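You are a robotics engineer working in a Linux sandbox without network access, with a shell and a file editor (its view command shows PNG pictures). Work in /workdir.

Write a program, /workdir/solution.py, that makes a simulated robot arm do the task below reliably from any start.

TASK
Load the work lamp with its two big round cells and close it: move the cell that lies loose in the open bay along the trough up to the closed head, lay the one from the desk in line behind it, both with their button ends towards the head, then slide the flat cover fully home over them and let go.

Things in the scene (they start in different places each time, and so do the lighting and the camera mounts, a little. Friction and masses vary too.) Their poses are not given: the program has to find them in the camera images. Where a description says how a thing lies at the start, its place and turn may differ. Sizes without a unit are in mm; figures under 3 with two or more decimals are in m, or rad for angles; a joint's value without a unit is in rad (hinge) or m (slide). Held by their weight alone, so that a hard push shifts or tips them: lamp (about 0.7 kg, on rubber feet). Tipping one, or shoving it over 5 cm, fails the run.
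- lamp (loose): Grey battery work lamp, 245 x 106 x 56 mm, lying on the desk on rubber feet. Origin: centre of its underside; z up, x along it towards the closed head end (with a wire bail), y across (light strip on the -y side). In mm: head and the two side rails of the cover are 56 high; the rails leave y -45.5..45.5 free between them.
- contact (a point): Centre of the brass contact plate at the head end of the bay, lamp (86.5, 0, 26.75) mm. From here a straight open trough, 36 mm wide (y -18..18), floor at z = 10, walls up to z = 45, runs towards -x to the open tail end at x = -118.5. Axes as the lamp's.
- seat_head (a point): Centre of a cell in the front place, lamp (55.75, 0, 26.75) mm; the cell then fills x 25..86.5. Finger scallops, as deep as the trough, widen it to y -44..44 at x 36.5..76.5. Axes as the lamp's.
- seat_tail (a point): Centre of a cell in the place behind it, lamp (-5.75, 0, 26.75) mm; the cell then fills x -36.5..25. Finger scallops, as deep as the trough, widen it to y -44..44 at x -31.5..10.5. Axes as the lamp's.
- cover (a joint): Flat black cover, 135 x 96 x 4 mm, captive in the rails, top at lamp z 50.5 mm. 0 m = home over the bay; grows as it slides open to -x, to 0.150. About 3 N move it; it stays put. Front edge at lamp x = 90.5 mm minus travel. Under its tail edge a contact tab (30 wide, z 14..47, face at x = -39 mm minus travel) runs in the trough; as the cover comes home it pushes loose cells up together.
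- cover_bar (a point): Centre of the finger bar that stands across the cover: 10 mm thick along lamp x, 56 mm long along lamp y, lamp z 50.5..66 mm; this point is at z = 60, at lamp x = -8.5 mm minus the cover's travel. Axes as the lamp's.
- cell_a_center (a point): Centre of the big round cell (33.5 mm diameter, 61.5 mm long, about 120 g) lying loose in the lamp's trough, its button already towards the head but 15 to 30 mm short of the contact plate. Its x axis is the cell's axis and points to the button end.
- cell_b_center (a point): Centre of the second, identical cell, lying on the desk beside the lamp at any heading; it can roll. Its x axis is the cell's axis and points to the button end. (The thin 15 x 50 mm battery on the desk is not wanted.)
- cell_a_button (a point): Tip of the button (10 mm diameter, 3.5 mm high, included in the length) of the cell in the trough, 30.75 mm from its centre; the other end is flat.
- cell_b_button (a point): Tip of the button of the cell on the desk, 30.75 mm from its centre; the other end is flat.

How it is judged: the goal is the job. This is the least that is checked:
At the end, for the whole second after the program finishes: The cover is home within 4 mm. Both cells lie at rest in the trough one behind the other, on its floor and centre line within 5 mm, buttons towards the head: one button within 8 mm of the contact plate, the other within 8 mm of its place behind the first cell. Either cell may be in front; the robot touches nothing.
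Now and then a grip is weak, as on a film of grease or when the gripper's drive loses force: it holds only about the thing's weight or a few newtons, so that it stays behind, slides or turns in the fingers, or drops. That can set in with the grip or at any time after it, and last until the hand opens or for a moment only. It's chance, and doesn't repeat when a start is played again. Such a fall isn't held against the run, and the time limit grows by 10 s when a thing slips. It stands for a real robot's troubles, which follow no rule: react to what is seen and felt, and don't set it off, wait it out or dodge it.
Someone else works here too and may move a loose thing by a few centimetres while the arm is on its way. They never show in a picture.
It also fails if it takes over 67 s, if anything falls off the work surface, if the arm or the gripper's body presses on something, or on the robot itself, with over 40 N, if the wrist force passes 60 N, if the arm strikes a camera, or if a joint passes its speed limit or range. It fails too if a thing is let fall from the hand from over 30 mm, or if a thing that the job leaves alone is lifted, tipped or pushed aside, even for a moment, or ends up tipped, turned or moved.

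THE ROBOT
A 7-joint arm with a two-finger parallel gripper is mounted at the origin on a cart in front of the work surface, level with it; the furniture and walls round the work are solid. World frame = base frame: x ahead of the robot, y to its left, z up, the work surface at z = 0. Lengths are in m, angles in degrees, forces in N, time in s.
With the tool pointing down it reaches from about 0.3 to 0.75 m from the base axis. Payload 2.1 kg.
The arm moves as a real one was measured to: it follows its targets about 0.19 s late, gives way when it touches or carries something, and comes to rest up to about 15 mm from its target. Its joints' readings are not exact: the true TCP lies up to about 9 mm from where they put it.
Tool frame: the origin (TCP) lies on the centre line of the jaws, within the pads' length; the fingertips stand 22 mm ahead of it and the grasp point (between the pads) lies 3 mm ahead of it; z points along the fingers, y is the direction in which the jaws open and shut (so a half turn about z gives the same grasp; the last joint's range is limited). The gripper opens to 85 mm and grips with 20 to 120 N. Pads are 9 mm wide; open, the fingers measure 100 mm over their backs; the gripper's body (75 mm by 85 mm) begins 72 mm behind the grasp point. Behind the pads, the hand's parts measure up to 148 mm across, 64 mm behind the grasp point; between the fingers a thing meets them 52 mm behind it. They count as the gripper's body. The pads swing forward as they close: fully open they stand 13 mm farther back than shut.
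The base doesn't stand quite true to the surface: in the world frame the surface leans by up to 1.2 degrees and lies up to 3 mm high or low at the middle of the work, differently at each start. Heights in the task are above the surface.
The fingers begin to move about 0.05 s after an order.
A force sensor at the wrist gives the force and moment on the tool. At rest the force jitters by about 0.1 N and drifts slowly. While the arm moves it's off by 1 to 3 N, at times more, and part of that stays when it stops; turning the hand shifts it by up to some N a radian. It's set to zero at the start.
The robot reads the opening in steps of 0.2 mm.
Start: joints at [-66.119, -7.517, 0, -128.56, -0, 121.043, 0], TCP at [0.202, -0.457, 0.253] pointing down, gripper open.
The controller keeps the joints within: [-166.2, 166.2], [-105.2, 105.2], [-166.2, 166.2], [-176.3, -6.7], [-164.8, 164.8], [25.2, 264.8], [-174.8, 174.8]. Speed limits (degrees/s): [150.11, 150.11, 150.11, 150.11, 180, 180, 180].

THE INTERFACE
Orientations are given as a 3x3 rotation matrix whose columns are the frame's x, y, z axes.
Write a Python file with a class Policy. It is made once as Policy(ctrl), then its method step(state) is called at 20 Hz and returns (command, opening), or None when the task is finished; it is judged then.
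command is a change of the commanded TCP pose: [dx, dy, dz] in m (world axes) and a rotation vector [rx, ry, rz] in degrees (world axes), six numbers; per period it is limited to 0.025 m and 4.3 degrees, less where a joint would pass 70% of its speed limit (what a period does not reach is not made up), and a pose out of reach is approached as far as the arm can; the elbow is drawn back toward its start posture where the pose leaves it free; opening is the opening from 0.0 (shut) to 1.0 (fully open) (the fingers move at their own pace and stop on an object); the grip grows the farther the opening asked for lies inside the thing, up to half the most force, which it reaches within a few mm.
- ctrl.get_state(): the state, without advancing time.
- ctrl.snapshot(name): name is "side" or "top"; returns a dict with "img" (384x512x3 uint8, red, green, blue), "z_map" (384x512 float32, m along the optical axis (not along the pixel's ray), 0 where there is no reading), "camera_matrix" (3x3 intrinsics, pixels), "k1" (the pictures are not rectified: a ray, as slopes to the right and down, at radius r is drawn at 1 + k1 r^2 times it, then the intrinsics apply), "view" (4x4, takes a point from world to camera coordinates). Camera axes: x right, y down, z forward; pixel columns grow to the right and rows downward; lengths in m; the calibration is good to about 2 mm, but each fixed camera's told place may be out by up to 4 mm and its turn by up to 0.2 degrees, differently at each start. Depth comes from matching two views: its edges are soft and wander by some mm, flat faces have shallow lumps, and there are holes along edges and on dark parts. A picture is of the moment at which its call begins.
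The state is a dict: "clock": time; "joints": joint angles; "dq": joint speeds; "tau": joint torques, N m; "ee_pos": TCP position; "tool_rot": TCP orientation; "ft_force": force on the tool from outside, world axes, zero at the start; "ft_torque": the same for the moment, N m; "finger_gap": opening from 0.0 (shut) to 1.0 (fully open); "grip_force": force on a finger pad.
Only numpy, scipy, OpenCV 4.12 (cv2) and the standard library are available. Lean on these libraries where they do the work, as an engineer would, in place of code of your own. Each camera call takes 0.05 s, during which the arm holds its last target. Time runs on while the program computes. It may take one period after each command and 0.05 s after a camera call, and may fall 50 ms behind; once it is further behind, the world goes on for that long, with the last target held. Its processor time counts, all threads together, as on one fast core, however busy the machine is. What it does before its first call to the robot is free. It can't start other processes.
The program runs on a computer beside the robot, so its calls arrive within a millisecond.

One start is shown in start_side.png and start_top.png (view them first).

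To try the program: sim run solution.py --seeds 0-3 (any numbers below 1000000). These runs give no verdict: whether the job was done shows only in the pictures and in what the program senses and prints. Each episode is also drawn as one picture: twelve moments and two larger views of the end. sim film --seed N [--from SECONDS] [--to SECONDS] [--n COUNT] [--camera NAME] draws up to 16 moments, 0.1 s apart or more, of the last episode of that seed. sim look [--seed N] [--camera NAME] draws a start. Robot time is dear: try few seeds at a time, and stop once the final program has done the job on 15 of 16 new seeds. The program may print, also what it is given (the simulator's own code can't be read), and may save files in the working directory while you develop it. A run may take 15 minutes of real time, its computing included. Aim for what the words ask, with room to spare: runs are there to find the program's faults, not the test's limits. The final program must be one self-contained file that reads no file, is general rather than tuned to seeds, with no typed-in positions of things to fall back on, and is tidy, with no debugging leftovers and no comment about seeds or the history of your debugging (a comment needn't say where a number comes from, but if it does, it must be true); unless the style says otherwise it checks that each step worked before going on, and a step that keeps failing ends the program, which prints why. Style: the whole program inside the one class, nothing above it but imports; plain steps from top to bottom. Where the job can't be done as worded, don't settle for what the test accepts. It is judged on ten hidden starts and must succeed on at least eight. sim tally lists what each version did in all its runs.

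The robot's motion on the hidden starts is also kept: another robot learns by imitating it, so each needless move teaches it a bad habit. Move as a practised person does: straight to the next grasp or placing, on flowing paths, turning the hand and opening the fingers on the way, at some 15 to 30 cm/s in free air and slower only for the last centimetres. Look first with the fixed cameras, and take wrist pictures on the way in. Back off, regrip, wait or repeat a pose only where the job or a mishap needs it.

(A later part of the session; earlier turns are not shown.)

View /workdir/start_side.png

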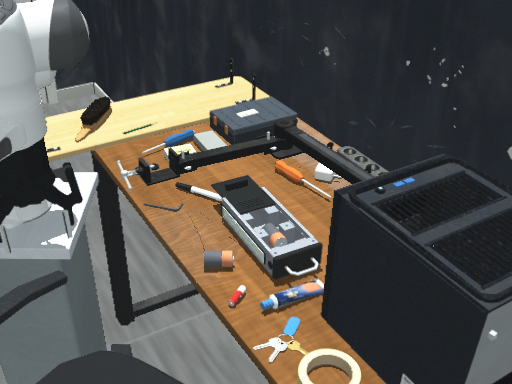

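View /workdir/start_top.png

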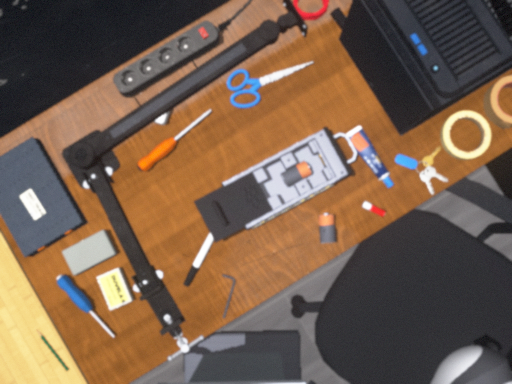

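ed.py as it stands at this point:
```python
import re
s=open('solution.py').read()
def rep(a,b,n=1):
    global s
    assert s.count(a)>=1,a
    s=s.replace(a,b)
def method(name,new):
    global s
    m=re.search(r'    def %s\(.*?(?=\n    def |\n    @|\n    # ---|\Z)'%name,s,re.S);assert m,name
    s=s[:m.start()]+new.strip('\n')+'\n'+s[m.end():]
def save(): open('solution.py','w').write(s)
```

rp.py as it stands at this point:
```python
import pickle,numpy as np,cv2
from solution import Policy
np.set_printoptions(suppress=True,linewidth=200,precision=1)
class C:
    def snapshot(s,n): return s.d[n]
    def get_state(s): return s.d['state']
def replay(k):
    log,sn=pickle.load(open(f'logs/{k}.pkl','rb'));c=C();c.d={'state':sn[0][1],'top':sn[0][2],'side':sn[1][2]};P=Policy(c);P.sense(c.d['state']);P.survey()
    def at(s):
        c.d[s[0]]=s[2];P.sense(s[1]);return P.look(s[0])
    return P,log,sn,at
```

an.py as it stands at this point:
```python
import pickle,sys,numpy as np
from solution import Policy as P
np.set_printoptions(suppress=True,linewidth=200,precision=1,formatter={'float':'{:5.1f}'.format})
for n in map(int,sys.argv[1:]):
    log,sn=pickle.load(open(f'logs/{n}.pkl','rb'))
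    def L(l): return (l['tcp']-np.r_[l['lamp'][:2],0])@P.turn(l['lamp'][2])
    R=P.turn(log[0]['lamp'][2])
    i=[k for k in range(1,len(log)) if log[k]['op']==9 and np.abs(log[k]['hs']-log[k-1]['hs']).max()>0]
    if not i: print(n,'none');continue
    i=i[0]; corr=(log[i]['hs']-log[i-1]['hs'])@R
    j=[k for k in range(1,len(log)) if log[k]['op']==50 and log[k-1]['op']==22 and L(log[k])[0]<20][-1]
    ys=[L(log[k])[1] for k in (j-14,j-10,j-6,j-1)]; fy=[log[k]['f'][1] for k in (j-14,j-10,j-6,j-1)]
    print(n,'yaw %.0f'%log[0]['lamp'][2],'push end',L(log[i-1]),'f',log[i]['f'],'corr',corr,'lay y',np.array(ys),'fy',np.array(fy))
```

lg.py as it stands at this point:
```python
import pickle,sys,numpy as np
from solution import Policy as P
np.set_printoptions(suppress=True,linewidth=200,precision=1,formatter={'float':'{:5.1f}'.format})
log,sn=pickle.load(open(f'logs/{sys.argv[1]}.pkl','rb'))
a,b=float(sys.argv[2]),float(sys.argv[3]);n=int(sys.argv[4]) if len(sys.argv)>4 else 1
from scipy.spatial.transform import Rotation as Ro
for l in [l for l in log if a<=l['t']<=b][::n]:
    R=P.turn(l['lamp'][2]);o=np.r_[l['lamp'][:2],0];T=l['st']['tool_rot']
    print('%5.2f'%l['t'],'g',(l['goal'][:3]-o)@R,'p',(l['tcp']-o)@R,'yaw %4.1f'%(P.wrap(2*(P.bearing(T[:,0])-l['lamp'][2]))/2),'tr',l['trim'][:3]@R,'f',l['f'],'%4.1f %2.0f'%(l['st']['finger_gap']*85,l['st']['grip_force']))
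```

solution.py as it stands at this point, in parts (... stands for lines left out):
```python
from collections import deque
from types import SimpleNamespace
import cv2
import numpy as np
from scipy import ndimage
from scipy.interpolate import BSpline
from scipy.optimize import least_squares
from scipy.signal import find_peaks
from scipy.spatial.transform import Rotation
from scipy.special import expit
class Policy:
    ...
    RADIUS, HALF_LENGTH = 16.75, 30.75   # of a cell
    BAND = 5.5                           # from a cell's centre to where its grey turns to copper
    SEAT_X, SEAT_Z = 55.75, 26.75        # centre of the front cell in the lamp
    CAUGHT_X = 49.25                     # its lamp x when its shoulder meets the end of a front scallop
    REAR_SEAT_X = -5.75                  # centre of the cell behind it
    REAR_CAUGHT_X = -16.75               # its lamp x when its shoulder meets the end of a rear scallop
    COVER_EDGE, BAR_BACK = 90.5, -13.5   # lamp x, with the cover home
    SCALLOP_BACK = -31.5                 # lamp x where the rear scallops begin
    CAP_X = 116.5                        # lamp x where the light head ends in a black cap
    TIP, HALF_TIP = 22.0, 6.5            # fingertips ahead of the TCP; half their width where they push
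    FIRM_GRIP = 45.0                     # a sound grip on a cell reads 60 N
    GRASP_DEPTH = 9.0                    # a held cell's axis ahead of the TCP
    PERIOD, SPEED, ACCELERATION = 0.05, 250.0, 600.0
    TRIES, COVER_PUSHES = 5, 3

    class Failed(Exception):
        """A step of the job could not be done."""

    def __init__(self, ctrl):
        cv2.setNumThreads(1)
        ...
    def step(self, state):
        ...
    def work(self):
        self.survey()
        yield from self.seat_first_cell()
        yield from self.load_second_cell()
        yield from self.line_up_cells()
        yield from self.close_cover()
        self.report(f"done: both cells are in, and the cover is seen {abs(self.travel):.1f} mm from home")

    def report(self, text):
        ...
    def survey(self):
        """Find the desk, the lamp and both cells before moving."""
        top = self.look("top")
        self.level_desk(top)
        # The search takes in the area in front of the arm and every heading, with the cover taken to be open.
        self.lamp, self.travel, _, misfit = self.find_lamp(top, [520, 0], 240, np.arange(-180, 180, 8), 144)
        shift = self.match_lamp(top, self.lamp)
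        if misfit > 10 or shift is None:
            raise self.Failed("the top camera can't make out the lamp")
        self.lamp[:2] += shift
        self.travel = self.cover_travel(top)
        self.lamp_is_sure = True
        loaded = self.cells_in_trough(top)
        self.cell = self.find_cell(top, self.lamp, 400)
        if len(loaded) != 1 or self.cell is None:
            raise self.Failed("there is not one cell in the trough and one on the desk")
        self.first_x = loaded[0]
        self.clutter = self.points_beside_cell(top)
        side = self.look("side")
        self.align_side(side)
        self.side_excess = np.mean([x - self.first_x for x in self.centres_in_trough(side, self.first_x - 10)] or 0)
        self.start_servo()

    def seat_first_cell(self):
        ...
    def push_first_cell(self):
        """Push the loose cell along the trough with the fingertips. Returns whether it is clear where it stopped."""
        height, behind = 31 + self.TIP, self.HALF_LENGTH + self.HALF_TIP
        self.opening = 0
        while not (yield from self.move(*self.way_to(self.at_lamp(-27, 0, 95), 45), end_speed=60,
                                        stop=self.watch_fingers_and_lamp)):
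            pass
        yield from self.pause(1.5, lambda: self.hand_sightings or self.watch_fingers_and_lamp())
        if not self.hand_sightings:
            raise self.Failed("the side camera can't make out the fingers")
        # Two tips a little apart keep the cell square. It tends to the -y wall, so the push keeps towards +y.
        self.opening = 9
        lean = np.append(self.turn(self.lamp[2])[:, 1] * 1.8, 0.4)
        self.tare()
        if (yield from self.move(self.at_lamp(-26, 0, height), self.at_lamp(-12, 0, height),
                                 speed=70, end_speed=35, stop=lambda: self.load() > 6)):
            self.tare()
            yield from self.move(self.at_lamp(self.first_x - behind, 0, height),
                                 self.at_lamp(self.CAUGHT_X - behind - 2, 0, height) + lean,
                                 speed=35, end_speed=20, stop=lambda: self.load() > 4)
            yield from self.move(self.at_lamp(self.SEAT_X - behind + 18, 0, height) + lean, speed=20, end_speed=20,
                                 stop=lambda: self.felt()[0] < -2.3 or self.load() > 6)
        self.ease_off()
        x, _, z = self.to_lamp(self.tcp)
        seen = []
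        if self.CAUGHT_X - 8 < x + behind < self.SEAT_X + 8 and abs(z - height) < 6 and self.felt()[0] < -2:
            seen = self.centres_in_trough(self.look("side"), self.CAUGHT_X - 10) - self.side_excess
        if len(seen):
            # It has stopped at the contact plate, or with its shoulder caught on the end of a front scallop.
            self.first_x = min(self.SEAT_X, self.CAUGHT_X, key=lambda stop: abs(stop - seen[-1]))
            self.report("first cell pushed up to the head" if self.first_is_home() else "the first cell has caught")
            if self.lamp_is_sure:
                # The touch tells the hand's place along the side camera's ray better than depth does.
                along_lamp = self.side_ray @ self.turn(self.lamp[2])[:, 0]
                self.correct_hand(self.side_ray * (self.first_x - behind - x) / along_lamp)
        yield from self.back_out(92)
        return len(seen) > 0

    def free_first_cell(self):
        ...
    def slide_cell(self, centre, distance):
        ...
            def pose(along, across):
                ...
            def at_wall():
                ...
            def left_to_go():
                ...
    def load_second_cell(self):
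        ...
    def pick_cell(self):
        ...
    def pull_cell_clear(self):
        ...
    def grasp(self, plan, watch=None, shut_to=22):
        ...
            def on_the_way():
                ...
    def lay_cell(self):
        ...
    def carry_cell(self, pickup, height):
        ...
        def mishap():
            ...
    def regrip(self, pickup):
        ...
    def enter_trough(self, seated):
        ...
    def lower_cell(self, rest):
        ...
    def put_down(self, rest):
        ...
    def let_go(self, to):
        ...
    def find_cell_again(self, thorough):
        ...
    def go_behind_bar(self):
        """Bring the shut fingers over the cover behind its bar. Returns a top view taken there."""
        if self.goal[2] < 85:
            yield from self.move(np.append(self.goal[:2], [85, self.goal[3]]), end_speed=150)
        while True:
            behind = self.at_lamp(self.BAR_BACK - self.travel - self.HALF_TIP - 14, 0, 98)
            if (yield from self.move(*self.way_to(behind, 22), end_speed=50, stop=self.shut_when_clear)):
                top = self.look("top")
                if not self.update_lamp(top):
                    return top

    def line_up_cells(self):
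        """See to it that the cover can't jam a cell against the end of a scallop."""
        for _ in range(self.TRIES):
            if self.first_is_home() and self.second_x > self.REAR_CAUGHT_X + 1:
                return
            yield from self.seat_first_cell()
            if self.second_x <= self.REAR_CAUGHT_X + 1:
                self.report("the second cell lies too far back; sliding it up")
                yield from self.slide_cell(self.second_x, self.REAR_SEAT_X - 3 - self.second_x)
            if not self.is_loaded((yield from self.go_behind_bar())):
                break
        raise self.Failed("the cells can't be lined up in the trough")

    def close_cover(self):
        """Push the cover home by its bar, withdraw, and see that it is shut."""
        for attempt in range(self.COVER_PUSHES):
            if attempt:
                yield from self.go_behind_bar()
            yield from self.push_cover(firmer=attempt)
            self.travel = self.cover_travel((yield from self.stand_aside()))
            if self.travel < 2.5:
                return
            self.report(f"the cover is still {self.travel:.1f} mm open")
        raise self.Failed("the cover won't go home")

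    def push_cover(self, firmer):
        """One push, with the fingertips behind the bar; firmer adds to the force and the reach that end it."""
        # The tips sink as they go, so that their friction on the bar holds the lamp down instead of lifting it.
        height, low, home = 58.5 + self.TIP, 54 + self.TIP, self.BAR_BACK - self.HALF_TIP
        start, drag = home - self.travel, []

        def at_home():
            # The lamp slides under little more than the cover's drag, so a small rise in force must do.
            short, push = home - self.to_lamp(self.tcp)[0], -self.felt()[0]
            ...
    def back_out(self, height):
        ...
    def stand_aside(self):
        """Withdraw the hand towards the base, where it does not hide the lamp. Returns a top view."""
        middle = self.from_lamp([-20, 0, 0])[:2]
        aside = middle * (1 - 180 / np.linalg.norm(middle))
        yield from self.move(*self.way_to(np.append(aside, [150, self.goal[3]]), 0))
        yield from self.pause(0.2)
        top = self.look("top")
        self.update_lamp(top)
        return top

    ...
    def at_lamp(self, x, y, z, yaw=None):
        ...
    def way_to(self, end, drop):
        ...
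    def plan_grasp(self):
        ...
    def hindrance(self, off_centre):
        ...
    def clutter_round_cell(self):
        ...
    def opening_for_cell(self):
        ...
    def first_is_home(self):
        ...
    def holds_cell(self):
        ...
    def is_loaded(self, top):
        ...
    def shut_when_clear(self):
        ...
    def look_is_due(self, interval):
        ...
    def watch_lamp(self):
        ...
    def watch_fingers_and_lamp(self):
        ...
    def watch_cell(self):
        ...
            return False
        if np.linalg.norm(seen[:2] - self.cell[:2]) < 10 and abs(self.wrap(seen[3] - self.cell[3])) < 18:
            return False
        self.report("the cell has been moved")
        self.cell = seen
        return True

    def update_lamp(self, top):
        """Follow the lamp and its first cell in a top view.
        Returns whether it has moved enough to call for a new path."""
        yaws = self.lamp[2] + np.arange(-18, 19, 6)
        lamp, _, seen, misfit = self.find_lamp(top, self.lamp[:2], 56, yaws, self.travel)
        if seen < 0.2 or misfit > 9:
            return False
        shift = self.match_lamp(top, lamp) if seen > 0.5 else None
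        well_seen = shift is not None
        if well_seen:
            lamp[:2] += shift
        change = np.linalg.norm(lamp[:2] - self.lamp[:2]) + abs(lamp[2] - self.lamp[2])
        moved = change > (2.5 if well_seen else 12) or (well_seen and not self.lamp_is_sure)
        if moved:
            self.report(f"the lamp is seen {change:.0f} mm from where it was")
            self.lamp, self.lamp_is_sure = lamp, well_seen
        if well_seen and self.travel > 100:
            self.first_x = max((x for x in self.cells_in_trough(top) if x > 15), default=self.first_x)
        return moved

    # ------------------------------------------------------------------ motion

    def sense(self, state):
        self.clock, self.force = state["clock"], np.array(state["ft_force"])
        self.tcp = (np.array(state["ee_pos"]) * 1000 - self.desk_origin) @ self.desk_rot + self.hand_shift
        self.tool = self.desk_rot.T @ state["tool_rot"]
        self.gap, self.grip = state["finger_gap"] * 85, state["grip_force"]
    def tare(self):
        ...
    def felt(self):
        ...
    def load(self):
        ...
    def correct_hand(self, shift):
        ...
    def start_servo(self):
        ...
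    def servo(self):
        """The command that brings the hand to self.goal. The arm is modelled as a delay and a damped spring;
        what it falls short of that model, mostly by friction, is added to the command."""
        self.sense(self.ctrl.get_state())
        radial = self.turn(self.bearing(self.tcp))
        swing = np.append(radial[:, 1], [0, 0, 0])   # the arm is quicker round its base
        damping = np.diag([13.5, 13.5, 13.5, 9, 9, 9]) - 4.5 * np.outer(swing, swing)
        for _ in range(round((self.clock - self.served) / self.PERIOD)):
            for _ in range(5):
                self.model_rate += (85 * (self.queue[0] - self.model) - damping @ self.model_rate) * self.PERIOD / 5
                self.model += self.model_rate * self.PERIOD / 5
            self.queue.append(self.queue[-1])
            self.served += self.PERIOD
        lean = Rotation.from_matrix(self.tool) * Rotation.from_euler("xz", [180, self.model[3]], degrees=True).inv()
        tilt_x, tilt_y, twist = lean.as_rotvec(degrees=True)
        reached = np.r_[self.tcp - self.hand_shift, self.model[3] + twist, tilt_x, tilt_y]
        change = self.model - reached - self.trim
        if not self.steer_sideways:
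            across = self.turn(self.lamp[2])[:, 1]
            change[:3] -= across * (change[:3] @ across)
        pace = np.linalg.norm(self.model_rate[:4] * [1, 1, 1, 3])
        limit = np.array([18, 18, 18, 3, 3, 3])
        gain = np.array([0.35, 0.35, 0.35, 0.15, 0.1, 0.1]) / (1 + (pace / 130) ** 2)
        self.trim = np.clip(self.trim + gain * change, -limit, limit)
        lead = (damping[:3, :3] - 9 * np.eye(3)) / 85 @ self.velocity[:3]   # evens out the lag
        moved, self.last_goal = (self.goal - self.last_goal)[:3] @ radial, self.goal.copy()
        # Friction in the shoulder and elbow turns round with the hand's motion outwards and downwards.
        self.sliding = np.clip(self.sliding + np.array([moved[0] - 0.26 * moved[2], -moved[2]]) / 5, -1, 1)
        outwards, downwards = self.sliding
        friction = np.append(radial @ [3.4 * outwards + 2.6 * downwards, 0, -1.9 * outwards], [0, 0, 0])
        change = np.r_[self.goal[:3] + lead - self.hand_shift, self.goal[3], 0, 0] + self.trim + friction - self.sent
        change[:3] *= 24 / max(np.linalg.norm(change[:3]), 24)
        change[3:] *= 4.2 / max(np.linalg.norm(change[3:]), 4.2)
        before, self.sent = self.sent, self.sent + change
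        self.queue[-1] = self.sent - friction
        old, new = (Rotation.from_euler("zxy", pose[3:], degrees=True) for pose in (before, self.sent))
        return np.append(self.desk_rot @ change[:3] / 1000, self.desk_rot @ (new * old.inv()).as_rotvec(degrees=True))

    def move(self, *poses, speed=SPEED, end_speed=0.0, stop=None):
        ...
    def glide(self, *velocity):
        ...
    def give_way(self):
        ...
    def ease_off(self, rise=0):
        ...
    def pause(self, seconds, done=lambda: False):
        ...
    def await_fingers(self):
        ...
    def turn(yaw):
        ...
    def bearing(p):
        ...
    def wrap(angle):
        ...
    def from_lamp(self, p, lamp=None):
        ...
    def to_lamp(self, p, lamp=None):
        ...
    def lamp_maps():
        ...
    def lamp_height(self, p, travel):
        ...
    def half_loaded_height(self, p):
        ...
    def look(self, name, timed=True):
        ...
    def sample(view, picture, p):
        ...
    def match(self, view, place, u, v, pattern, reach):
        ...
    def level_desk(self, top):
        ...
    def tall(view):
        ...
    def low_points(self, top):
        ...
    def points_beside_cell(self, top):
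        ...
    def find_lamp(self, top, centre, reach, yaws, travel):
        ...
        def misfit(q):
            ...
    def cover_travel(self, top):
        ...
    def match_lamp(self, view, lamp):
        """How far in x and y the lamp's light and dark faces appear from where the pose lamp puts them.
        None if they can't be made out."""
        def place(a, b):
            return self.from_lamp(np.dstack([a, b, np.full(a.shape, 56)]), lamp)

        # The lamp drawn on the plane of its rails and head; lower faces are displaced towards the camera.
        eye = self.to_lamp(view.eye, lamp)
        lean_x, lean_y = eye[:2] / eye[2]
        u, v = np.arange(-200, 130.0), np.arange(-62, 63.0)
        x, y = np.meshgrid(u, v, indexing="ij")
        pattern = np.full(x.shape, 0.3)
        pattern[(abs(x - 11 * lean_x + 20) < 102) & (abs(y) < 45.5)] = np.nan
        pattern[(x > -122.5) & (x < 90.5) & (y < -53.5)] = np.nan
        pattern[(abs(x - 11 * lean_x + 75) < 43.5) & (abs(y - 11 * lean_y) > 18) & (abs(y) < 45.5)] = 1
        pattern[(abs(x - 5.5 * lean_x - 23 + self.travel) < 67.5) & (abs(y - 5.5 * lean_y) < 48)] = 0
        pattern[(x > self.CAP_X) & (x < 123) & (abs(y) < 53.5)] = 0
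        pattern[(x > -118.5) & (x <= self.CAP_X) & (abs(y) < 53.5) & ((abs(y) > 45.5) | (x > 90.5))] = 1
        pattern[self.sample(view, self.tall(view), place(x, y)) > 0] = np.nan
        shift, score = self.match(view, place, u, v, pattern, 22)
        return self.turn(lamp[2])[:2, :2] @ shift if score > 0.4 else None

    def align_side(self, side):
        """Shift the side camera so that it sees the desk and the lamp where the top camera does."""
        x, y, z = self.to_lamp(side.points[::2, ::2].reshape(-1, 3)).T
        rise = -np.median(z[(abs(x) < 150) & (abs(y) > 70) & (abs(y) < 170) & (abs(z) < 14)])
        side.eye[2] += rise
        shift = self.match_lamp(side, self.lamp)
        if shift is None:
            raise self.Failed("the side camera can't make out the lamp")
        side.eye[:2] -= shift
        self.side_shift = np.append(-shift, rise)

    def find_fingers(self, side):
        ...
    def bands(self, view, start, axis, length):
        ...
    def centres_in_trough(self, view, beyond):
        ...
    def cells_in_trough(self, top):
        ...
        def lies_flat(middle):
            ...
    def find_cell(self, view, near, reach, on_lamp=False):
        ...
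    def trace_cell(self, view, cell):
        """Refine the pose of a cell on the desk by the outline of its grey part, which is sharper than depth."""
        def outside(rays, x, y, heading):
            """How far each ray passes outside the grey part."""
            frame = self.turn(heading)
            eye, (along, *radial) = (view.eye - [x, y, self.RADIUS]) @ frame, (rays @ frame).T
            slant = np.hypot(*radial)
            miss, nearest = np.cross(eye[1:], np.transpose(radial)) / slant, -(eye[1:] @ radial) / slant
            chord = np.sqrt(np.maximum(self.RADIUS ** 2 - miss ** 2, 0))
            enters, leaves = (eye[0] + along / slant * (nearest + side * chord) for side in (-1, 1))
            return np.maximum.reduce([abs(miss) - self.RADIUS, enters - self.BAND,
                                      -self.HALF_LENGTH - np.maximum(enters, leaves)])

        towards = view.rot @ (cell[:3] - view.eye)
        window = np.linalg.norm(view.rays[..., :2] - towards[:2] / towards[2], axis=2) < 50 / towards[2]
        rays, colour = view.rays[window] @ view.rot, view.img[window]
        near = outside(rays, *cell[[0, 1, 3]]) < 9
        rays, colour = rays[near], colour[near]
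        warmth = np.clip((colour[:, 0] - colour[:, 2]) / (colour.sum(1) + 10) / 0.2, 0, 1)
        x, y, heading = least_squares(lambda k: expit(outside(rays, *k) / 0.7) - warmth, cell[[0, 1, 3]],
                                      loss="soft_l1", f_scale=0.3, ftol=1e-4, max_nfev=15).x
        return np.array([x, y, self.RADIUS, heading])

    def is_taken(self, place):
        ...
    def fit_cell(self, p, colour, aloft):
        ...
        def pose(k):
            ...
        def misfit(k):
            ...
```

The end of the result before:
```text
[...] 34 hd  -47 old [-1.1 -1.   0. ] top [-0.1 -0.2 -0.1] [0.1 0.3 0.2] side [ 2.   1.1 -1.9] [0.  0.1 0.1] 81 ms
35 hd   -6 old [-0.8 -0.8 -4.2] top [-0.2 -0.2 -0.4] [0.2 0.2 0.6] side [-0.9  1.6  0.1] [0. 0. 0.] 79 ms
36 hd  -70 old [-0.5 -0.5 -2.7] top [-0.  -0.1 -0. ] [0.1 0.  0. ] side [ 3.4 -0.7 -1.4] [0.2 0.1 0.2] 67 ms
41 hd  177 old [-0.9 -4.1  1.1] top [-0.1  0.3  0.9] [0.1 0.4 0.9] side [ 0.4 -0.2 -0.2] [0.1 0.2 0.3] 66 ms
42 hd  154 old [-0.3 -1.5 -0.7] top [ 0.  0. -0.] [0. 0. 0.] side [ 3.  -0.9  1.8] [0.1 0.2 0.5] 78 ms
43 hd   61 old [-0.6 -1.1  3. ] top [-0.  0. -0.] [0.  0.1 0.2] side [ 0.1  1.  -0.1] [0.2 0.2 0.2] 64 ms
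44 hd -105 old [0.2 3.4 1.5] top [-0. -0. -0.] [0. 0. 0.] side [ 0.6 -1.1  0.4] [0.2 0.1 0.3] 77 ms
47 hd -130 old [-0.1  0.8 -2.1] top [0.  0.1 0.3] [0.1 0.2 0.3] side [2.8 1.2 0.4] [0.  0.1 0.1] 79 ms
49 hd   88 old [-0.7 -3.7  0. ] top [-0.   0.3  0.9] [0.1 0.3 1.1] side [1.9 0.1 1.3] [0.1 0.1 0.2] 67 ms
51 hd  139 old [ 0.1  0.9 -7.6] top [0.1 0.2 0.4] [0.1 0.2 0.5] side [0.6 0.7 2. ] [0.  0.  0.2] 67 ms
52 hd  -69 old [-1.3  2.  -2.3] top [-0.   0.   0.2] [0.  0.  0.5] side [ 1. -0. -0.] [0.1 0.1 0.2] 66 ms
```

```bash
cd /workdir && python - <<'E'
from ed import *
rep("""            eye, (along, *radial) = (view.eye - [x, y, self.RADIUS]) @ frame, (rays @ frame).T
            slant = np.hypot(*radial)
            miss, nearest = np.cross(eye[1:], np.transpose(radial)) / slant, -(eye[1:] @ radial) / slant
            chord = np.sqrt(np.maximum(self.RADIUS ** 2 - miss ** 2, 0))
            enters, leaves = (eye[0] + along / slant * (nearest + side * chord) for side in (-1, 1))
""","""            eye, rays = (view.eye - [x, y, self.RADIUS]) @ frame, rays @ frame
            along, across, up = rays.T / np.hypot(rays[:, 1], rays[:, 2])
            miss, nearest = eye[1] * up - eye[2] * across, -eye[1] * across - eye[2] * up
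            half_chord = np.sqrt(np.maximum(self.RADIUS ** 2 - miss ** 2, 0))
            enters, leaves = eye[0] + along * (nearest - half_chord), eye[0] + along * (nearest + half_chord)
""")
rep("""        window = np.linalg.norm(view.rays[..., :2] - towards[:2] / towards[2], axis=2) < 50 / towards[2]
""","""        window = cv2.inRange(view.rays, (towards - 50) / towards[2], (towards + 50) / towards[2]) > 0
""")
rep("np.diag([13.5, 13.5, 13.5, 9, 9, 9])","np.diag([13.5, 13.5, 13.5, 12, 9, 9])")
rep("""        self.trim = np.clip(""","""        gain[3] /= 1 + (self.model_rate[3] / 8) ** 2   # a trim learnt in mid-turn would overshoot its end
        self.trim = np.clip(""")
save()
E
cat > an4.py <<'E'
from rp import *
import sys,time,cProfile
for n in map(int,sys.argv[1:]):
  P,log,sn,at=replay(n); sc=[]
  om=P.match
  def m(*a):
      r=om(*a); sc.append(r[1]); return r
  P.match=m; o=[]
  for s in sn[:2]:
        v=at(s); sc.clear(); ys=np.arange(-2,2.1,1)
        t=time.process_time()
        for y in ys: P.match_lamp(v,P.lamp+[0,0,y])
        t=time.process_time()-t
        c=np.polyfit(ys,sc,2); o.append(-c[1]/2/c[0])
  t0=time.process_time(); v=at(sn[1]); t1=time.process_time(); P.find_cell(v,P.cell,85); t2=time.process_time(); P.trace_cell(v,P.cell); t3=time.process_time()
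  print(n,np.array(o),'ms',np.array([t/5,t1-t0,t2-t1,t3-t2])*1e3)
E
OMP_NUM_THREADS=1 OPENBLAS_NUM_THREADS=1 python an4.py 53 29 30 31 32 33 34 35 36 41 42 43 44 47 49 51 52
```

```text
53 [1.  0.8] ms [16.   2.8 14.   4.7]
29 [1.5 0.8] ms [15.2  2.6 12.6  3.2]
30 [0.8 0.9] ms [16.6  2.9 14.   3.6]
31 [-0.4 -0.6] ms [16.2  2.7 12.4  2.7]
32 [0.7 0.8] ms [16.2  2.9 15.   5. ]
33 [0.5 0.8] ms [16.3  2.9 13.5  3.9]
34 [0.  0.3] ms [16.   2.9 13.   3.4]
35 [-0.1 -0.9] ms [16.4  2.7 13.9  3.7]
36 [-0.1 -0.3] ms [16.8  2.9 12.5  3.4]
41 [0.7 0.4] ms [16.7  2.8 14.2  4.3]
42 [1.1 1.8] ms [16.8  2.9 14.6  3.1]
43 [0.4 0.7] ms [17.   3.3 13.6  3.5]
44 [1.  0.9] ms [17.3  3.1 13.2  3.3]
47 [ 0.1 -0.1] ms [16.7  2.9 12.8  3.3]
49 [0.5 0.7] ms [16.1  2.7 13.1  3.1]
51 [0.3 0.4] ms [16.4  2.8 13.1  2.8]
52 [ 0.  -0.4] ms [17.   3.7 15.2  3.1]
```

```bash
cd /workdir && python - <<'E'
from ed import *
rep("""        return self.turn(lamp[2])[:2, :2] @ shift if score > 0.4 else None
""","""        return self.turn(lamp[2])[:2, :2] @ shift, score

    def refine_lamp(self, top, lamp):
        \"\"\"Correct a pose of the lamp by its faces, which are sharper than depth; None if they can't be made out.\"\"\"
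        turns, fine = np.linspace(-2, 2, 5), np.linspace(-2, 2, 41)
        scores = [self.match_lamp(top, lamp + [0, 0, turn])[1] for turn in turns]
        lamp = lamp + [0, 0, fine[np.polyval(np.polyfit(turns, scores, 2), fine).argmax()]]
        shift, score = self.match_lamp(top, lamp)
        return lamp + [*shift, 0] if score > self.GOOD_MATCH else None
""")
rep('''appear from where the pose lamp puts them.
        None if they can't be made out."""''','''appear from where the pose lamp puts them,
        and how well they match."""''')
rep("""        self.lamp, self.travel, _, misfit = self.find_lamp(top, [520, 0], 240, np.arange(-180, 180, 8), 144)
        shift = self.match_lamp(top, self.lamp)
        if misfit > 10 or shift is None:
            raise self.Failed("the top camera can't make out the lamp")
        self.lamp[:2] += shift
""","""        lamp, self.travel, _, misfit = self.find_lamp(top, [520, 0], 240, np.arange(-180, 180, 8), 144)
        self.lamp = self.refine_lamp(top, lamp)
        if misfit > 10 or self.lamp is None:
            raise self.Failed("the top camera can't make out the lamp")
""")
rep("""        shift = self.match_lamp(side, self.lamp)
        if shift is None:
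""","""        shift, score = self.match_lamp(side, self.lamp)
        if score < self.GOOD_MATCH:
""")
method("update_lamp",'''
    def update_lamp(self, top):
        """Follow the lamp and its first cell in a top view.
        Returns whether it has moved enough to call for a new path."""
        yaws = self.lamp[2] + np.arange(-18, 19, 6)
        lamp, _, seen, misfit = self.find_lamp(top, self.lamp[:2], 56, yaws, self.travel)
        if seen < 0.2 or misfit > 9:
            return False
        shift, score = self.match_lamp(top, lamp) if seen > 0.5 else (0, 0)
        well_seen = score > self.GOOD_MATCH
        if well_seen:
            lamp[:2] += shift
        distance, turn = np.linalg.norm(lamp[:2] - self.lamp[:2]), abs(lamp[2] - self.lamp[2])
        moved = max(distance, turn) > 2.5 or not self.lamp_is_sure if well_seen else distance + turn > 12
        if moved:
            self.report(f"the lamp is seen {distance:.0f} mm and {turn:.0f} degrees from where it was")
            refined = self.refine_lamp(top, lamp) if well_seen else None
            self.lamp, self.lamp_is_sure = lamp if refined is None else refined, well_seen
        if well_seen and self.travel > 100:
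            self.first_x = max((x for x in self.cells_in_trough(top) if x > 15), default=self.first_x)
        return moved
''')
rep("moved = max(distance, turn) > 2.5 or not self.lamp_is_sure if well_seen else distance + turn > 12","moved = (max(distance, turn) > 2.5 or not self.lamp_is_sure) if well_seen else distance + turn > 12")
rep("            self.lamp, self.lamp_is_sure = lamp if refined is None else refined, well_seen\n","            self.lamp = lamp if refined is None else refined\n            self.lamp_is_sure = well_seen\n")
rep("    PERIOD, SPEED","    GOOD_MATCH = 0.4                     # least correlation of a picture with the lamp's light and dark faces\n    PERIOD, SPEED")
rep("        lean = np.append(self.turn(self.lamp[2])[:, 1] * 1.8, 0.4)\n","        aside = 1.8\n")
rep("behind - 2, 0, height) + lean,","behind - 2, aside, height),")
rep("behind + 18, 0, height) + lean,","behind + 18, aside, height),")
rep("""            if self.first_is_home() and self.second_x > self.REAR_CAUGHT_X + 1:
                return
            yield from self.seat_first_cell()
            if self.second_x <= self.REAR_CAUGHT_X + 1:
""","""            may_catch = self.second_x < self.REAR_CAUGHT_X + 3
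            if self.first_is_home() and not may_catch:
                return
            yield from self.seat_first_cell()
            if may_catch:
""")
method("close_cover",'''
    def close_cover(self):
        """Push the cover home by its bar, withdraw, and see that it is shut."""
        for attempt in range(self.TRIES):
            if attempt:
                yield from self.go_behind_bar()
            before = self.travel
            yield from self.push_cover(firmer=min(attempt, 1))
            self.travel = self.cover_travel((yield from self.stand_aside()))
            if self.travel < 2.5:
                return
            self.report(f"the cover is still {self.travel:.1f} mm open")
            if attempt and self.travel > before - 1:   # more pushing would only shove the lamp
                break
        raise self.Failed("the cover won't go home")
''')
rep("TRIES, COVER_PUSHES = 5, 3","TRIES = 5")
save()
E
awk 'length>120{print FILENAME": "FNR": "length}' solution.py; cat solution.py devtail.py > dev.py; sim run dev.py --seeds 110,23,10 | grep -v fingers; python an.py 54 55 56; for n in 54 55 56; do python lg.py $n 9 14 1 | awk '{z=$0; sub(/.*p \[/,"",z); split(z,a,/[] ]+/); print}' | grep -E "p \[ ?-?[0-9. ]+ +-?[0-9.]+ +5[2-6]\.[0-9]\]" | head -2; done
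```

```text
seed 110: ran (21.41 s, 0.46 s of it while the program computed)
  peaks (forces smoothed over 0.04 s; joint_speed as a share of its limit): {'wrist_N': 6.15, 'joint_speed': 0.4}
  printed:
      5.3 s  first cell pushed up to the head
     12.9 s  second cell set down in the trough
     14.6 s  both cells lie in the trough, at x = 54 and -8
     18.1 s  cover pushed (+0.4 mm from where it should stop)
     20.0 s  done: both cells are in, and the cover is seen 0.1 mm from home
    log 55 lamp [569.1 -89.2 -64.1] travel 139 A 54.0 cell [ 438. -151.   17.  152.] hs [-6.8  5.7  0.9]
seed 23: ran (21.62 s, 0.57 s of it while the program computed)
  peaks (forces smoothed over 0.04 s; joint_speed as a share of its limit): {'wrist_N': 6.02, 'joint_speed': 0.4}
  printed:
      5.2 s  first cell pushed up to the head
     12.8 s  second cell set down in the trough
     14.6 s  both cells lie in the trough, at x = 55 and -9
     18.2 s  cover pushed (+1.8 mm from where it should stop)
     20.1 s  the lamp is seen 3 mm and 0 degrees from where it was
     20.1 s  done: both cells are in, and the cover is seen 0.4 mm from home
    log 56 lamp [ 605.8 -124.9  -74.5] travel 145 A 55.0 cell [ 465. -165.   17.  139.] hs [ 0.6  4.3 -4.1]
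seed 10: ran (20.05 s, 0.5 s of it while the program computed)
  peaks (forces smoothed over 0.04 s; joint_speed as a share of its limit): {'wrist_N': 5.83, 'joint_speed': 0.35}
  printed:
      5.1 s  first cell pushed up to the head
     11.3 s  second cell set down in the trough
     13.2 s  both cells lie in the trough, at x = 54 and -10
     16.8 s  cover pushed (+0.7 mm from where it should stop)
     18.6 s  done: both cells are in, and the cover is seen 0.0 mm from home
    log 54 lamp [ 558.3 -120.3  -73.8] travel 144 A 54.0 cell [ 445. -214.   17.  -47.] hs [ 1.1  7.4 -6.7]
seed 10 drawn, picture: /workdir/pics/film_83_10.png
seed 23 drawn, picture: /workdir/pics/film_83_23.png
seed 110 drawn, picture: /workdir/pics/film_83_110.png
3 run
54 yaw -74 push end [ 20.3   2.8  52.2] f [ -2.8  -1.5   1.8] corr [ -1.9   0.6  -1.2] lay y [  1.9   2.2   2.5   1.4] fy [ -0.1  -0.3  -0.3   0.3]
55 yaw -64 push end [ 19.8   2.7  52.9] f [ -3.1  -0.6   2.2] corr [ -1.4   0.7  -0.9] lay y [  0.8   0.8   0.9   0.9] fy [ -0.5   0.3   0.3   0.4]
56 yaw -75 push end [ 18.6   2.9  52.3] f [ -2.5  -0.7   1.0] corr [ -0.2   0.1  -0.1] lay y [ -0.1  -0.0   0.1   0.4] fy [ -0.5  -0.5  -0.4  -0.5]
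10.48 g [-10.7   0.0  46.1] p [-10.2   1.6  56.4] yaw -0.1 tr [  3.1   0.0   3.5] f [  0.1   0.3  -0.4] 30.0 61
10.53 g [-10.7   0.0  44.5] p [-10.0   1.7  53.4] yaw -0.1 tr [  3.0  -0.2   3.7] f [ -0.0   0.0  -0.7] 30.0 61
12.12 g [-10.7   0.0  44.5] p [-11.0   0.8  54.4] yaw  0.4 tr [  5.8   0.7   3.7] f [  0.2  -0.6   0.1] 29.7 60
11.95 g [-10.8  -0.0  45.1] p [-11.2  -0.5  55.2] yaw -0.1 tr [  5.8   2.9   4.8] f [  0.8   0.0   0.4] 30.0 61
12.00 g [-10.8  -0.0  43.7] p [-11.1  -0.1  52.7] yaw -0.1 tr [  5.8   2.8   4.8] f [  0.4  -0.6   0.5] 30.0 61
```

```bash
cd /workdir && cat > exp3.py <<'E'
_B3=Policy
class Policy(_B3):
    forced=False
    def opening_for_cell(s):
        if not s.forced:
            s.forced=True
            s.clutter=np.vstack([s.clutter,s.cell[:3]+np.outer(np.ones(9),s.turn(s.cell[3])@[0,45*np.sign(s.turn(s.cell[3])[:2,1]@(s.lamp[:2]-s.cell[:2])),0])]); return None
        return super().opening_for_cell()
E
cat solution.py devtail.py exp3.py > devE.py; sed "s/COND/y>-110 and z>60/" exp.py >> devE.py; sim run devE.py --seeds 24 | grep -v fingers; sed -n '/def let_go/,/def start_servo/p' solution.py
```

```text
seed 24: ran (40.75 s, 0.5 s of it while the program computed)
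  peaks (forces smoothed over 0.04 s; joint_speed as a share of its limit): {'wrist_N': 10.07, 'joint_speed': 0.47}
  printed:
      5.5 s  first cell pushed up to the head
    DROP 16.4 [   8. -110.  109.]
     32.0 s  second cell set down in the trough
     33.8 s  both cells lie in the trough, at x = 54 and -10
     37.4 s  cover pushed (+1.3 mm from where it should stop)
     39.3 s  done: both cells are in, and the cover is seen 0.6 mm from home
    log 57 lamp [624.8 -69.7 -64. ] travel 145 A 54.5 cell [500. -89.  17.  19.] hs [-4.6 12.3 -3.6]
seed 24 drawn, picture: /workdir/pics/film_84_24.png
1 run
    def let_go(self, to):
        self.opening = to
        yield from self.pause(0.5, lambda: self.gap > to - 8)

    def find_cell_again(self, thorough):
        """After a mishap, see where the second cell has come to rest: from the side if it is still near the hand,
        else from above. Returns False if it has come to rest in its place."""
        self.opening = max(self.opening, 46)
        yield from self.move(np.append(self.tcp[:2], [max(self.goal[2], 105), self.goal[3]]))
        over_lamp = abs(self.to_lamp(self.tcp)[1]) < 50
        for camera in ["top"] if thorough or over_lamp else ["side", "top"]:
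            from_above = camera == "top"
            if from_above:
                yield from self.stand_aside()
            seen, deadline = None, self.clock + 0.7
            while self.clock < deadline:
                view = self.look(camera)
                if from_above and self.is_loaded(view):
                    self.report("the cell has fallen into its place")
                    return False
                before, seen = seen, self.find_cell(view, self.tcp, 450 if from_above else 85)
                if seen is None and from_above:
                    seen = self.find_cell(view, self.lamp, 200, on_lamp=True)
                if seen is not None and before is not None:
                    if np.linalg.norm(seen[:3] - before[:3]) < 4:
                        self.cell = seen
                        if from_above:
                            self.clutter = self.points_beside_cell(view)
                        return True
                    deadline = self.clock + 0.7   # it is still rolling
                yield from self.pause(0.2)
        raise self.Failed("the second cell is not to be found lying anywhere")

    def go_behind_bar(self):
        """Bring the shut fingers over the cover behind its bar. Returns a top view taken there."""
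        if self.goal[2] < 85:
            yield from self.move(np.append(self.goal[:2], [85, self.goal[3]]), end_speed=150)
        while True:
            behind = self.at_lamp(self.BAR_BACK - self.travel - self.HALF_TIP - 14, 0, 98)
            if (yield from self.move(*self.way_to(behind, 22), end_speed=50, stop=self.shut_when_clear)):
                top = self.look("top")
                if not self.update_lamp(top):
                    return top

    def line_up_cells(self):
        """See to it that the cover can't jam a cell against the end of a scallop."""
        for _ in range(self.TRIES):
            may_catch = self.second_x < self.REAR_CAUGHT_X + 3
            if self.first_is_home() and not may_catch:
                return
            yield from self.seat_first_cell()
            if may_catch:
                self.report("the second cell lies too far back; sliding it up")
                yield from self.slide_cell(self.second_x, self.REAR_SEAT_X - 3 - self.second_x)
            if not self.is_loaded((yield from self.go_behind_bar())):
                break
        raise self.Failed("the cells can't be lined up in the trough")

    def close_cover(self):
        """Push the cover home by its bar, withdraw, and see that it is shut."""
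        for attempt in range(self.TRIES):
            if attempt:
                yield from self.go_behind_bar()
            before = self.travel
            yield from self.push_cover(firmer=min(attempt, 1))
            self.travel = self.cover_travel((yield from self.stand_aside()))
            if self.travel < 2.5:
                return
            self.report(f"the cover is still {self.travel:.1f} mm open")
            if attempt and self.travel > before - 1:   # more pushing would only shove the lamp
                break
        raise self.Failed("the cover won't go home")

    def push_cover(self, firmer):
        """One push, with the fingertips behind the bar; firmer adds to the force and the reach that end it."""
        # The tips sink as they go, so that their friction on the bar holds the lamp down instead of lifting it.
        height, low, home = 58.5 + self.TIP, 54 + self.TIP, self.BAR_BACK - self.HALF_TIP
        start, drag = home - self.travel, []

        def at_home():
            # The lamp slides under little more than the cover's drag, so a small rise in force must do.
            short, push = home - self.to_lamp(self.tcp)[0], -self.felt()[0]
            if short > 14:
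                drag.append(push)
                return push > 8
            usual = np.median(drag[-12:]) if len(drag) > 20 else 3.5
            return short < -1 - firmer or push > usual + firmer + (2.3 if short > 2.5 else 1.3)

        self.tare()
        if not (yield from self.move(self.at_lamp(start - 14, 0, height), self.at_lamp(start + 2, 0, height),
                                     speed=55, end_speed=40, stop=lambda: self.felt()[2] > 4)):
            if self.tcp[2] < 50.5 + self.TIP + 10:   # the tips have met the cover's top
                self.correct_hand([0, 0, 50.5 + self.TIP - self.tcp[2]])
                yield from self.move(self.at_lamp(start - 6, 0, height), self.at_lamp(start + 2, 0, height),
                                     speed=40, end_speed=40)
            else:
                yield from self.back_out(100)
                return
        self.steer_sideways = False
        if self.travel > 20:
            yield from self.move(self.at_lamp(home - 12, 0, low + 1), speed=60, end_speed=22, stop=at_home)
        yield from self.move(self.at_lamp(home + 14, 0, low), speed=22, stop=at_home)
        self.steer_sideways = True
        self.ease_off()
        short = home - self.to_lamp(self.tcp)[0]
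        self.report(f"cover pushed ({-short:+.1f} mm from where it should stop)")
        self.travel = np.clip(short, 0, self.travel)
        yield from self.back_out(100)

    def back_out(self, height):
        """Draw the fingers back from what they have pushed, and up."""
        x, y, z = self.to_lamp(self.goal[:3])
        yield from self.move(self.at_lamp(x - 9, y, z + 3), self.at_lamp(x - 9, y, height), end_speed=150)

    def stand_aside(self):
        """Withdraw the hand towards the base, where it does not hide the lamp. Returns a top view."""
        middle = self.from_lamp([-20, 0, 0])[:2]
        aside = middle * (1 - 180 / np.linalg.norm(middle))
        yield from self.move(*self.way_to(np.append(aside, [150, self.goal[3]]), 0))
        yield from self.pause(0.2)
        top = self.look("top")
        self.update_lamp(top)
        return top

    # ------------------------------------------------------------------ planning and checks

    def at_lamp(self, x, y, z, yaw=None):
        """A pose at a place in the lamp's frame, jaws across the trough, turned as near as can be to yaw."""
        yaw = self.goal[3] if yaw is None else yaw
        return np.append(self.from_lamp([x, y, z]), yaw + self.wrap(2 * (self.lamp[2] - yaw)) / 2)

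    def way_to(self, end, drop):
        """Control points of an arch that clears the lamp and comes straight down on end from drop above it."""
        start = self.goal
        distance = np.linalg.norm(end[:2] - start[:2])
        if distance < 15 and abs(end[3] - start[3]) < 15 and start[2] > end[2]:
            return [end]
        top = max(end[2] + drop, 108)
        over = np.append(end[:2], [top, end[3]])
        if start[2] > top - 25:
            return [over, end]
        rise = np.append(start[:2], [top, start[3]])
        return [(start + rise) / 2, rise, over, end] if start[2] < 70 else [rise, over, end]

    def plan_grasp(self):
        """The pose and opening for the second cell; also picks the hand's turn for laying it, button to the head."""
        *centre, heading = self.cell
        options = []
        for yaw in heading + 180 * np.arange(-2, 3):
            for laying in yaw + self.wrap(self.lamp[2] - heading) + 360 * np.arange(-1, 2):
                if max(abs(self.bearing(centre) - yaw), abs(self.bearing(self.lamp) - laying)) < 160:   # last joint
                    options.append((abs(yaw - self.goal[3]) + abs(laying - yaw), yaw, laying))
        _, yaw, self.laying_yaw = min(options)
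        self.off_centre = min(np.arange(-18, 19, 3), key=self.hindrance) if centre[2] > self.RADIUS else 0
        place = centre + self.turn(heading) @ [self.off_centre, 0, self.GRASP_DEPTH]
        return np.append(place, yaw), self.opening_for_cell() or 44

    def hindrance(self, off_centre):
        """How bad it is to grip a cell that has fallen on the lamp so far from its middle towards its button."""
        tips = np.array([[off_centre + along, across, 0] for along in (-9, 0, 9) for across in (-31, -23, 23, 31)])
        floor = self.half_loaded_height(self.to_lamp(self.cell[:3] + tips @ self.turn(self.cell[3]).T))
        return np.maximum(floor - (self.cell[2] + self.GRASP_DEPTH - self.TIP), 0).mean() + 0.05 * abs(off_centre)

    def clutter_round_cell(self):
        """What the top camera last saw apart from the second cell: along its axis, across it, and height."""
        return ((self.clutter - [*self.cell[:2], 0]) @ self.turn(self.cell[3])).T

    def opening_for_cell(self):
        """The widest opening at which the fingers have room beside the second cell; None if there is none."""
        if self.cell[2] > self.RADIUS:
            return 46
        along, across, z = self.clutter_round_cell()
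        beside = (abs(along) < 14) & (abs(across) > self.RADIUS + 2)
        for opening in (62, 53, 44):
            tips, backs = (abs(across) < opening / 2 + 11) & (z > 11), (abs(across) < opening / 2 + 16) & (z > 28)
            if (beside & (tips | backs)).sum() < 5:
                return opening
        return None

    def first_is_home(self):
        return self.first_x > self.SEAT_X - 3.5

    def holds_cell(self):
        return 27 < self.gap < 2 * self.RADIUS + 2

    def is_loaded(self, top):
        """Whether a top view shows both cells lying in the trough; if so, their places are noted."""
        found = self.cells_in_trough(top)
        if len(found) != 2 or found[1] < self.SEAT_X - 12:
            return False
        self.second_x, self.first_x = found
        return True

    def shut_when_clear(self):
        if self.tcp[2] > 72:
            self.opening = 0

    def look_is_due(self, interval):
        return self.clock - self.last_look > interval - 0.01

    def watch_lamp(self):
        """Look at the lamp now and then. Returns whether it has been moved."""
        return self.look_is_due(0.4) and self.update_lamp(self.look("top"))

    def watch_fingers_and_lamp(self):
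        """On the way in to the lamp, also measure the hand against it."""
        near = np.linalg.norm(self.tcp - self.from_lamp([-27, 0, 100])) < 120
        if near and self.gap < 1 and self.clock - self.last_sighting > 0.25:
            self.last_sighting = self.clock
            shift = self.find_fingers(self.look("side", timed=False))
            if shift is not None:
                self.hand_sightings.append(self.hand_shift + shift)
                self.hand_shift = np.median(self.hand_sightings[-3:], axis=0)
            return False
        return self.watch_lamp()

    def watch_cell(self):
        """Look at the second cell now and then, from the side as the arm hides it from above.
        Returns whether it has been moved."""
        if self.cell[2] > self.RADIUS or not self.look_is_due(0.3):
            return False
        seen = self.find_cell(self.look("side"), self.cell, 85)
        if seen is None:
            return False
        if np.linalg.norm(seen[:2] - self.cell[:2]) < 10 and abs(self.wrap(seen[3] - self.cell[3])) < 18:
            return False
        self.report("the cell has been moved")
        self.cell = seen
        return True

    def update_lamp(self, top):
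        """Follow the lamp and its first cell in a top view.
        Returns whether it has moved enough to call for a new path."""
        yaws = self.lamp[2] + np.arange(-18, 19, 6)
        lamp, _, seen, misfit = self.find_lamp(top, self.lamp[:2], 56, yaws, self.travel)
        if seen < 0.2 or misfit > 9:
            return False
        shift, score = self.match_lamp(top, lamp) if seen > 0.5 else (0, 0)
        well_seen = score > self.GOOD_MATCH
        if well_seen:
            lamp[:2] += shift
        distance, turn = np.linalg.norm(lamp[:2] - self.lamp[:2]), abs(lamp[2] - self.lamp[2])
        moved = (max(distance, turn) > 2.5 or not self.lamp_is_sure) if well_seen else distance + turn > 12
        if moved:
            self.report(f"the lamp is seen {distance:.0f} mm and {turn:.0f} degrees from where it was")
            refined = self.refine_lamp(top, lamp) if well_seen else None
            self.lamp = lamp if refined is None else refined
            self.lamp_is_sure = well_seen
        if well_seen and self.travel > 100:
            self.first_x = max((x for x in self.cells_in_trough(top) if x > 15), default=self.first_x)
        return moved

    # ------------------------------------------------------------------ motion

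    def sense(self, state):
        self.clock, self.force = state["clock"], np.array(state["ft_force"])
        self.tcp = (np.array(state["ee_pos"]) * 1000 - self.desk_origin) @ self.desk_rot + self.hand_shift
        self.tool = self.desk_rot.T @ state["tool_rot"]
        self.gap, self.grip = state["finger_gap"] * 85, state["grip_force"]

    def tare(self):
        self.rest_force = np.mean(self.forces, axis=0)

    def felt(self):
        """Force on the hand since tare(), along the lamp's axes."""
        return (self.force - self.rest_force) @ self.turn(self.lamp[2])

    def load(self):
        return np.linalg.norm(self.felt())

    def correct_hand(self, shift):
        """Take a touch as proof that the hand is not quite where it was thought to be, and stop there."""
        self.hand_shift = self.hand_shift + shift
        self.tcp = self.tcp + shift
        self.ease_off()

    def start_servo(self):
```

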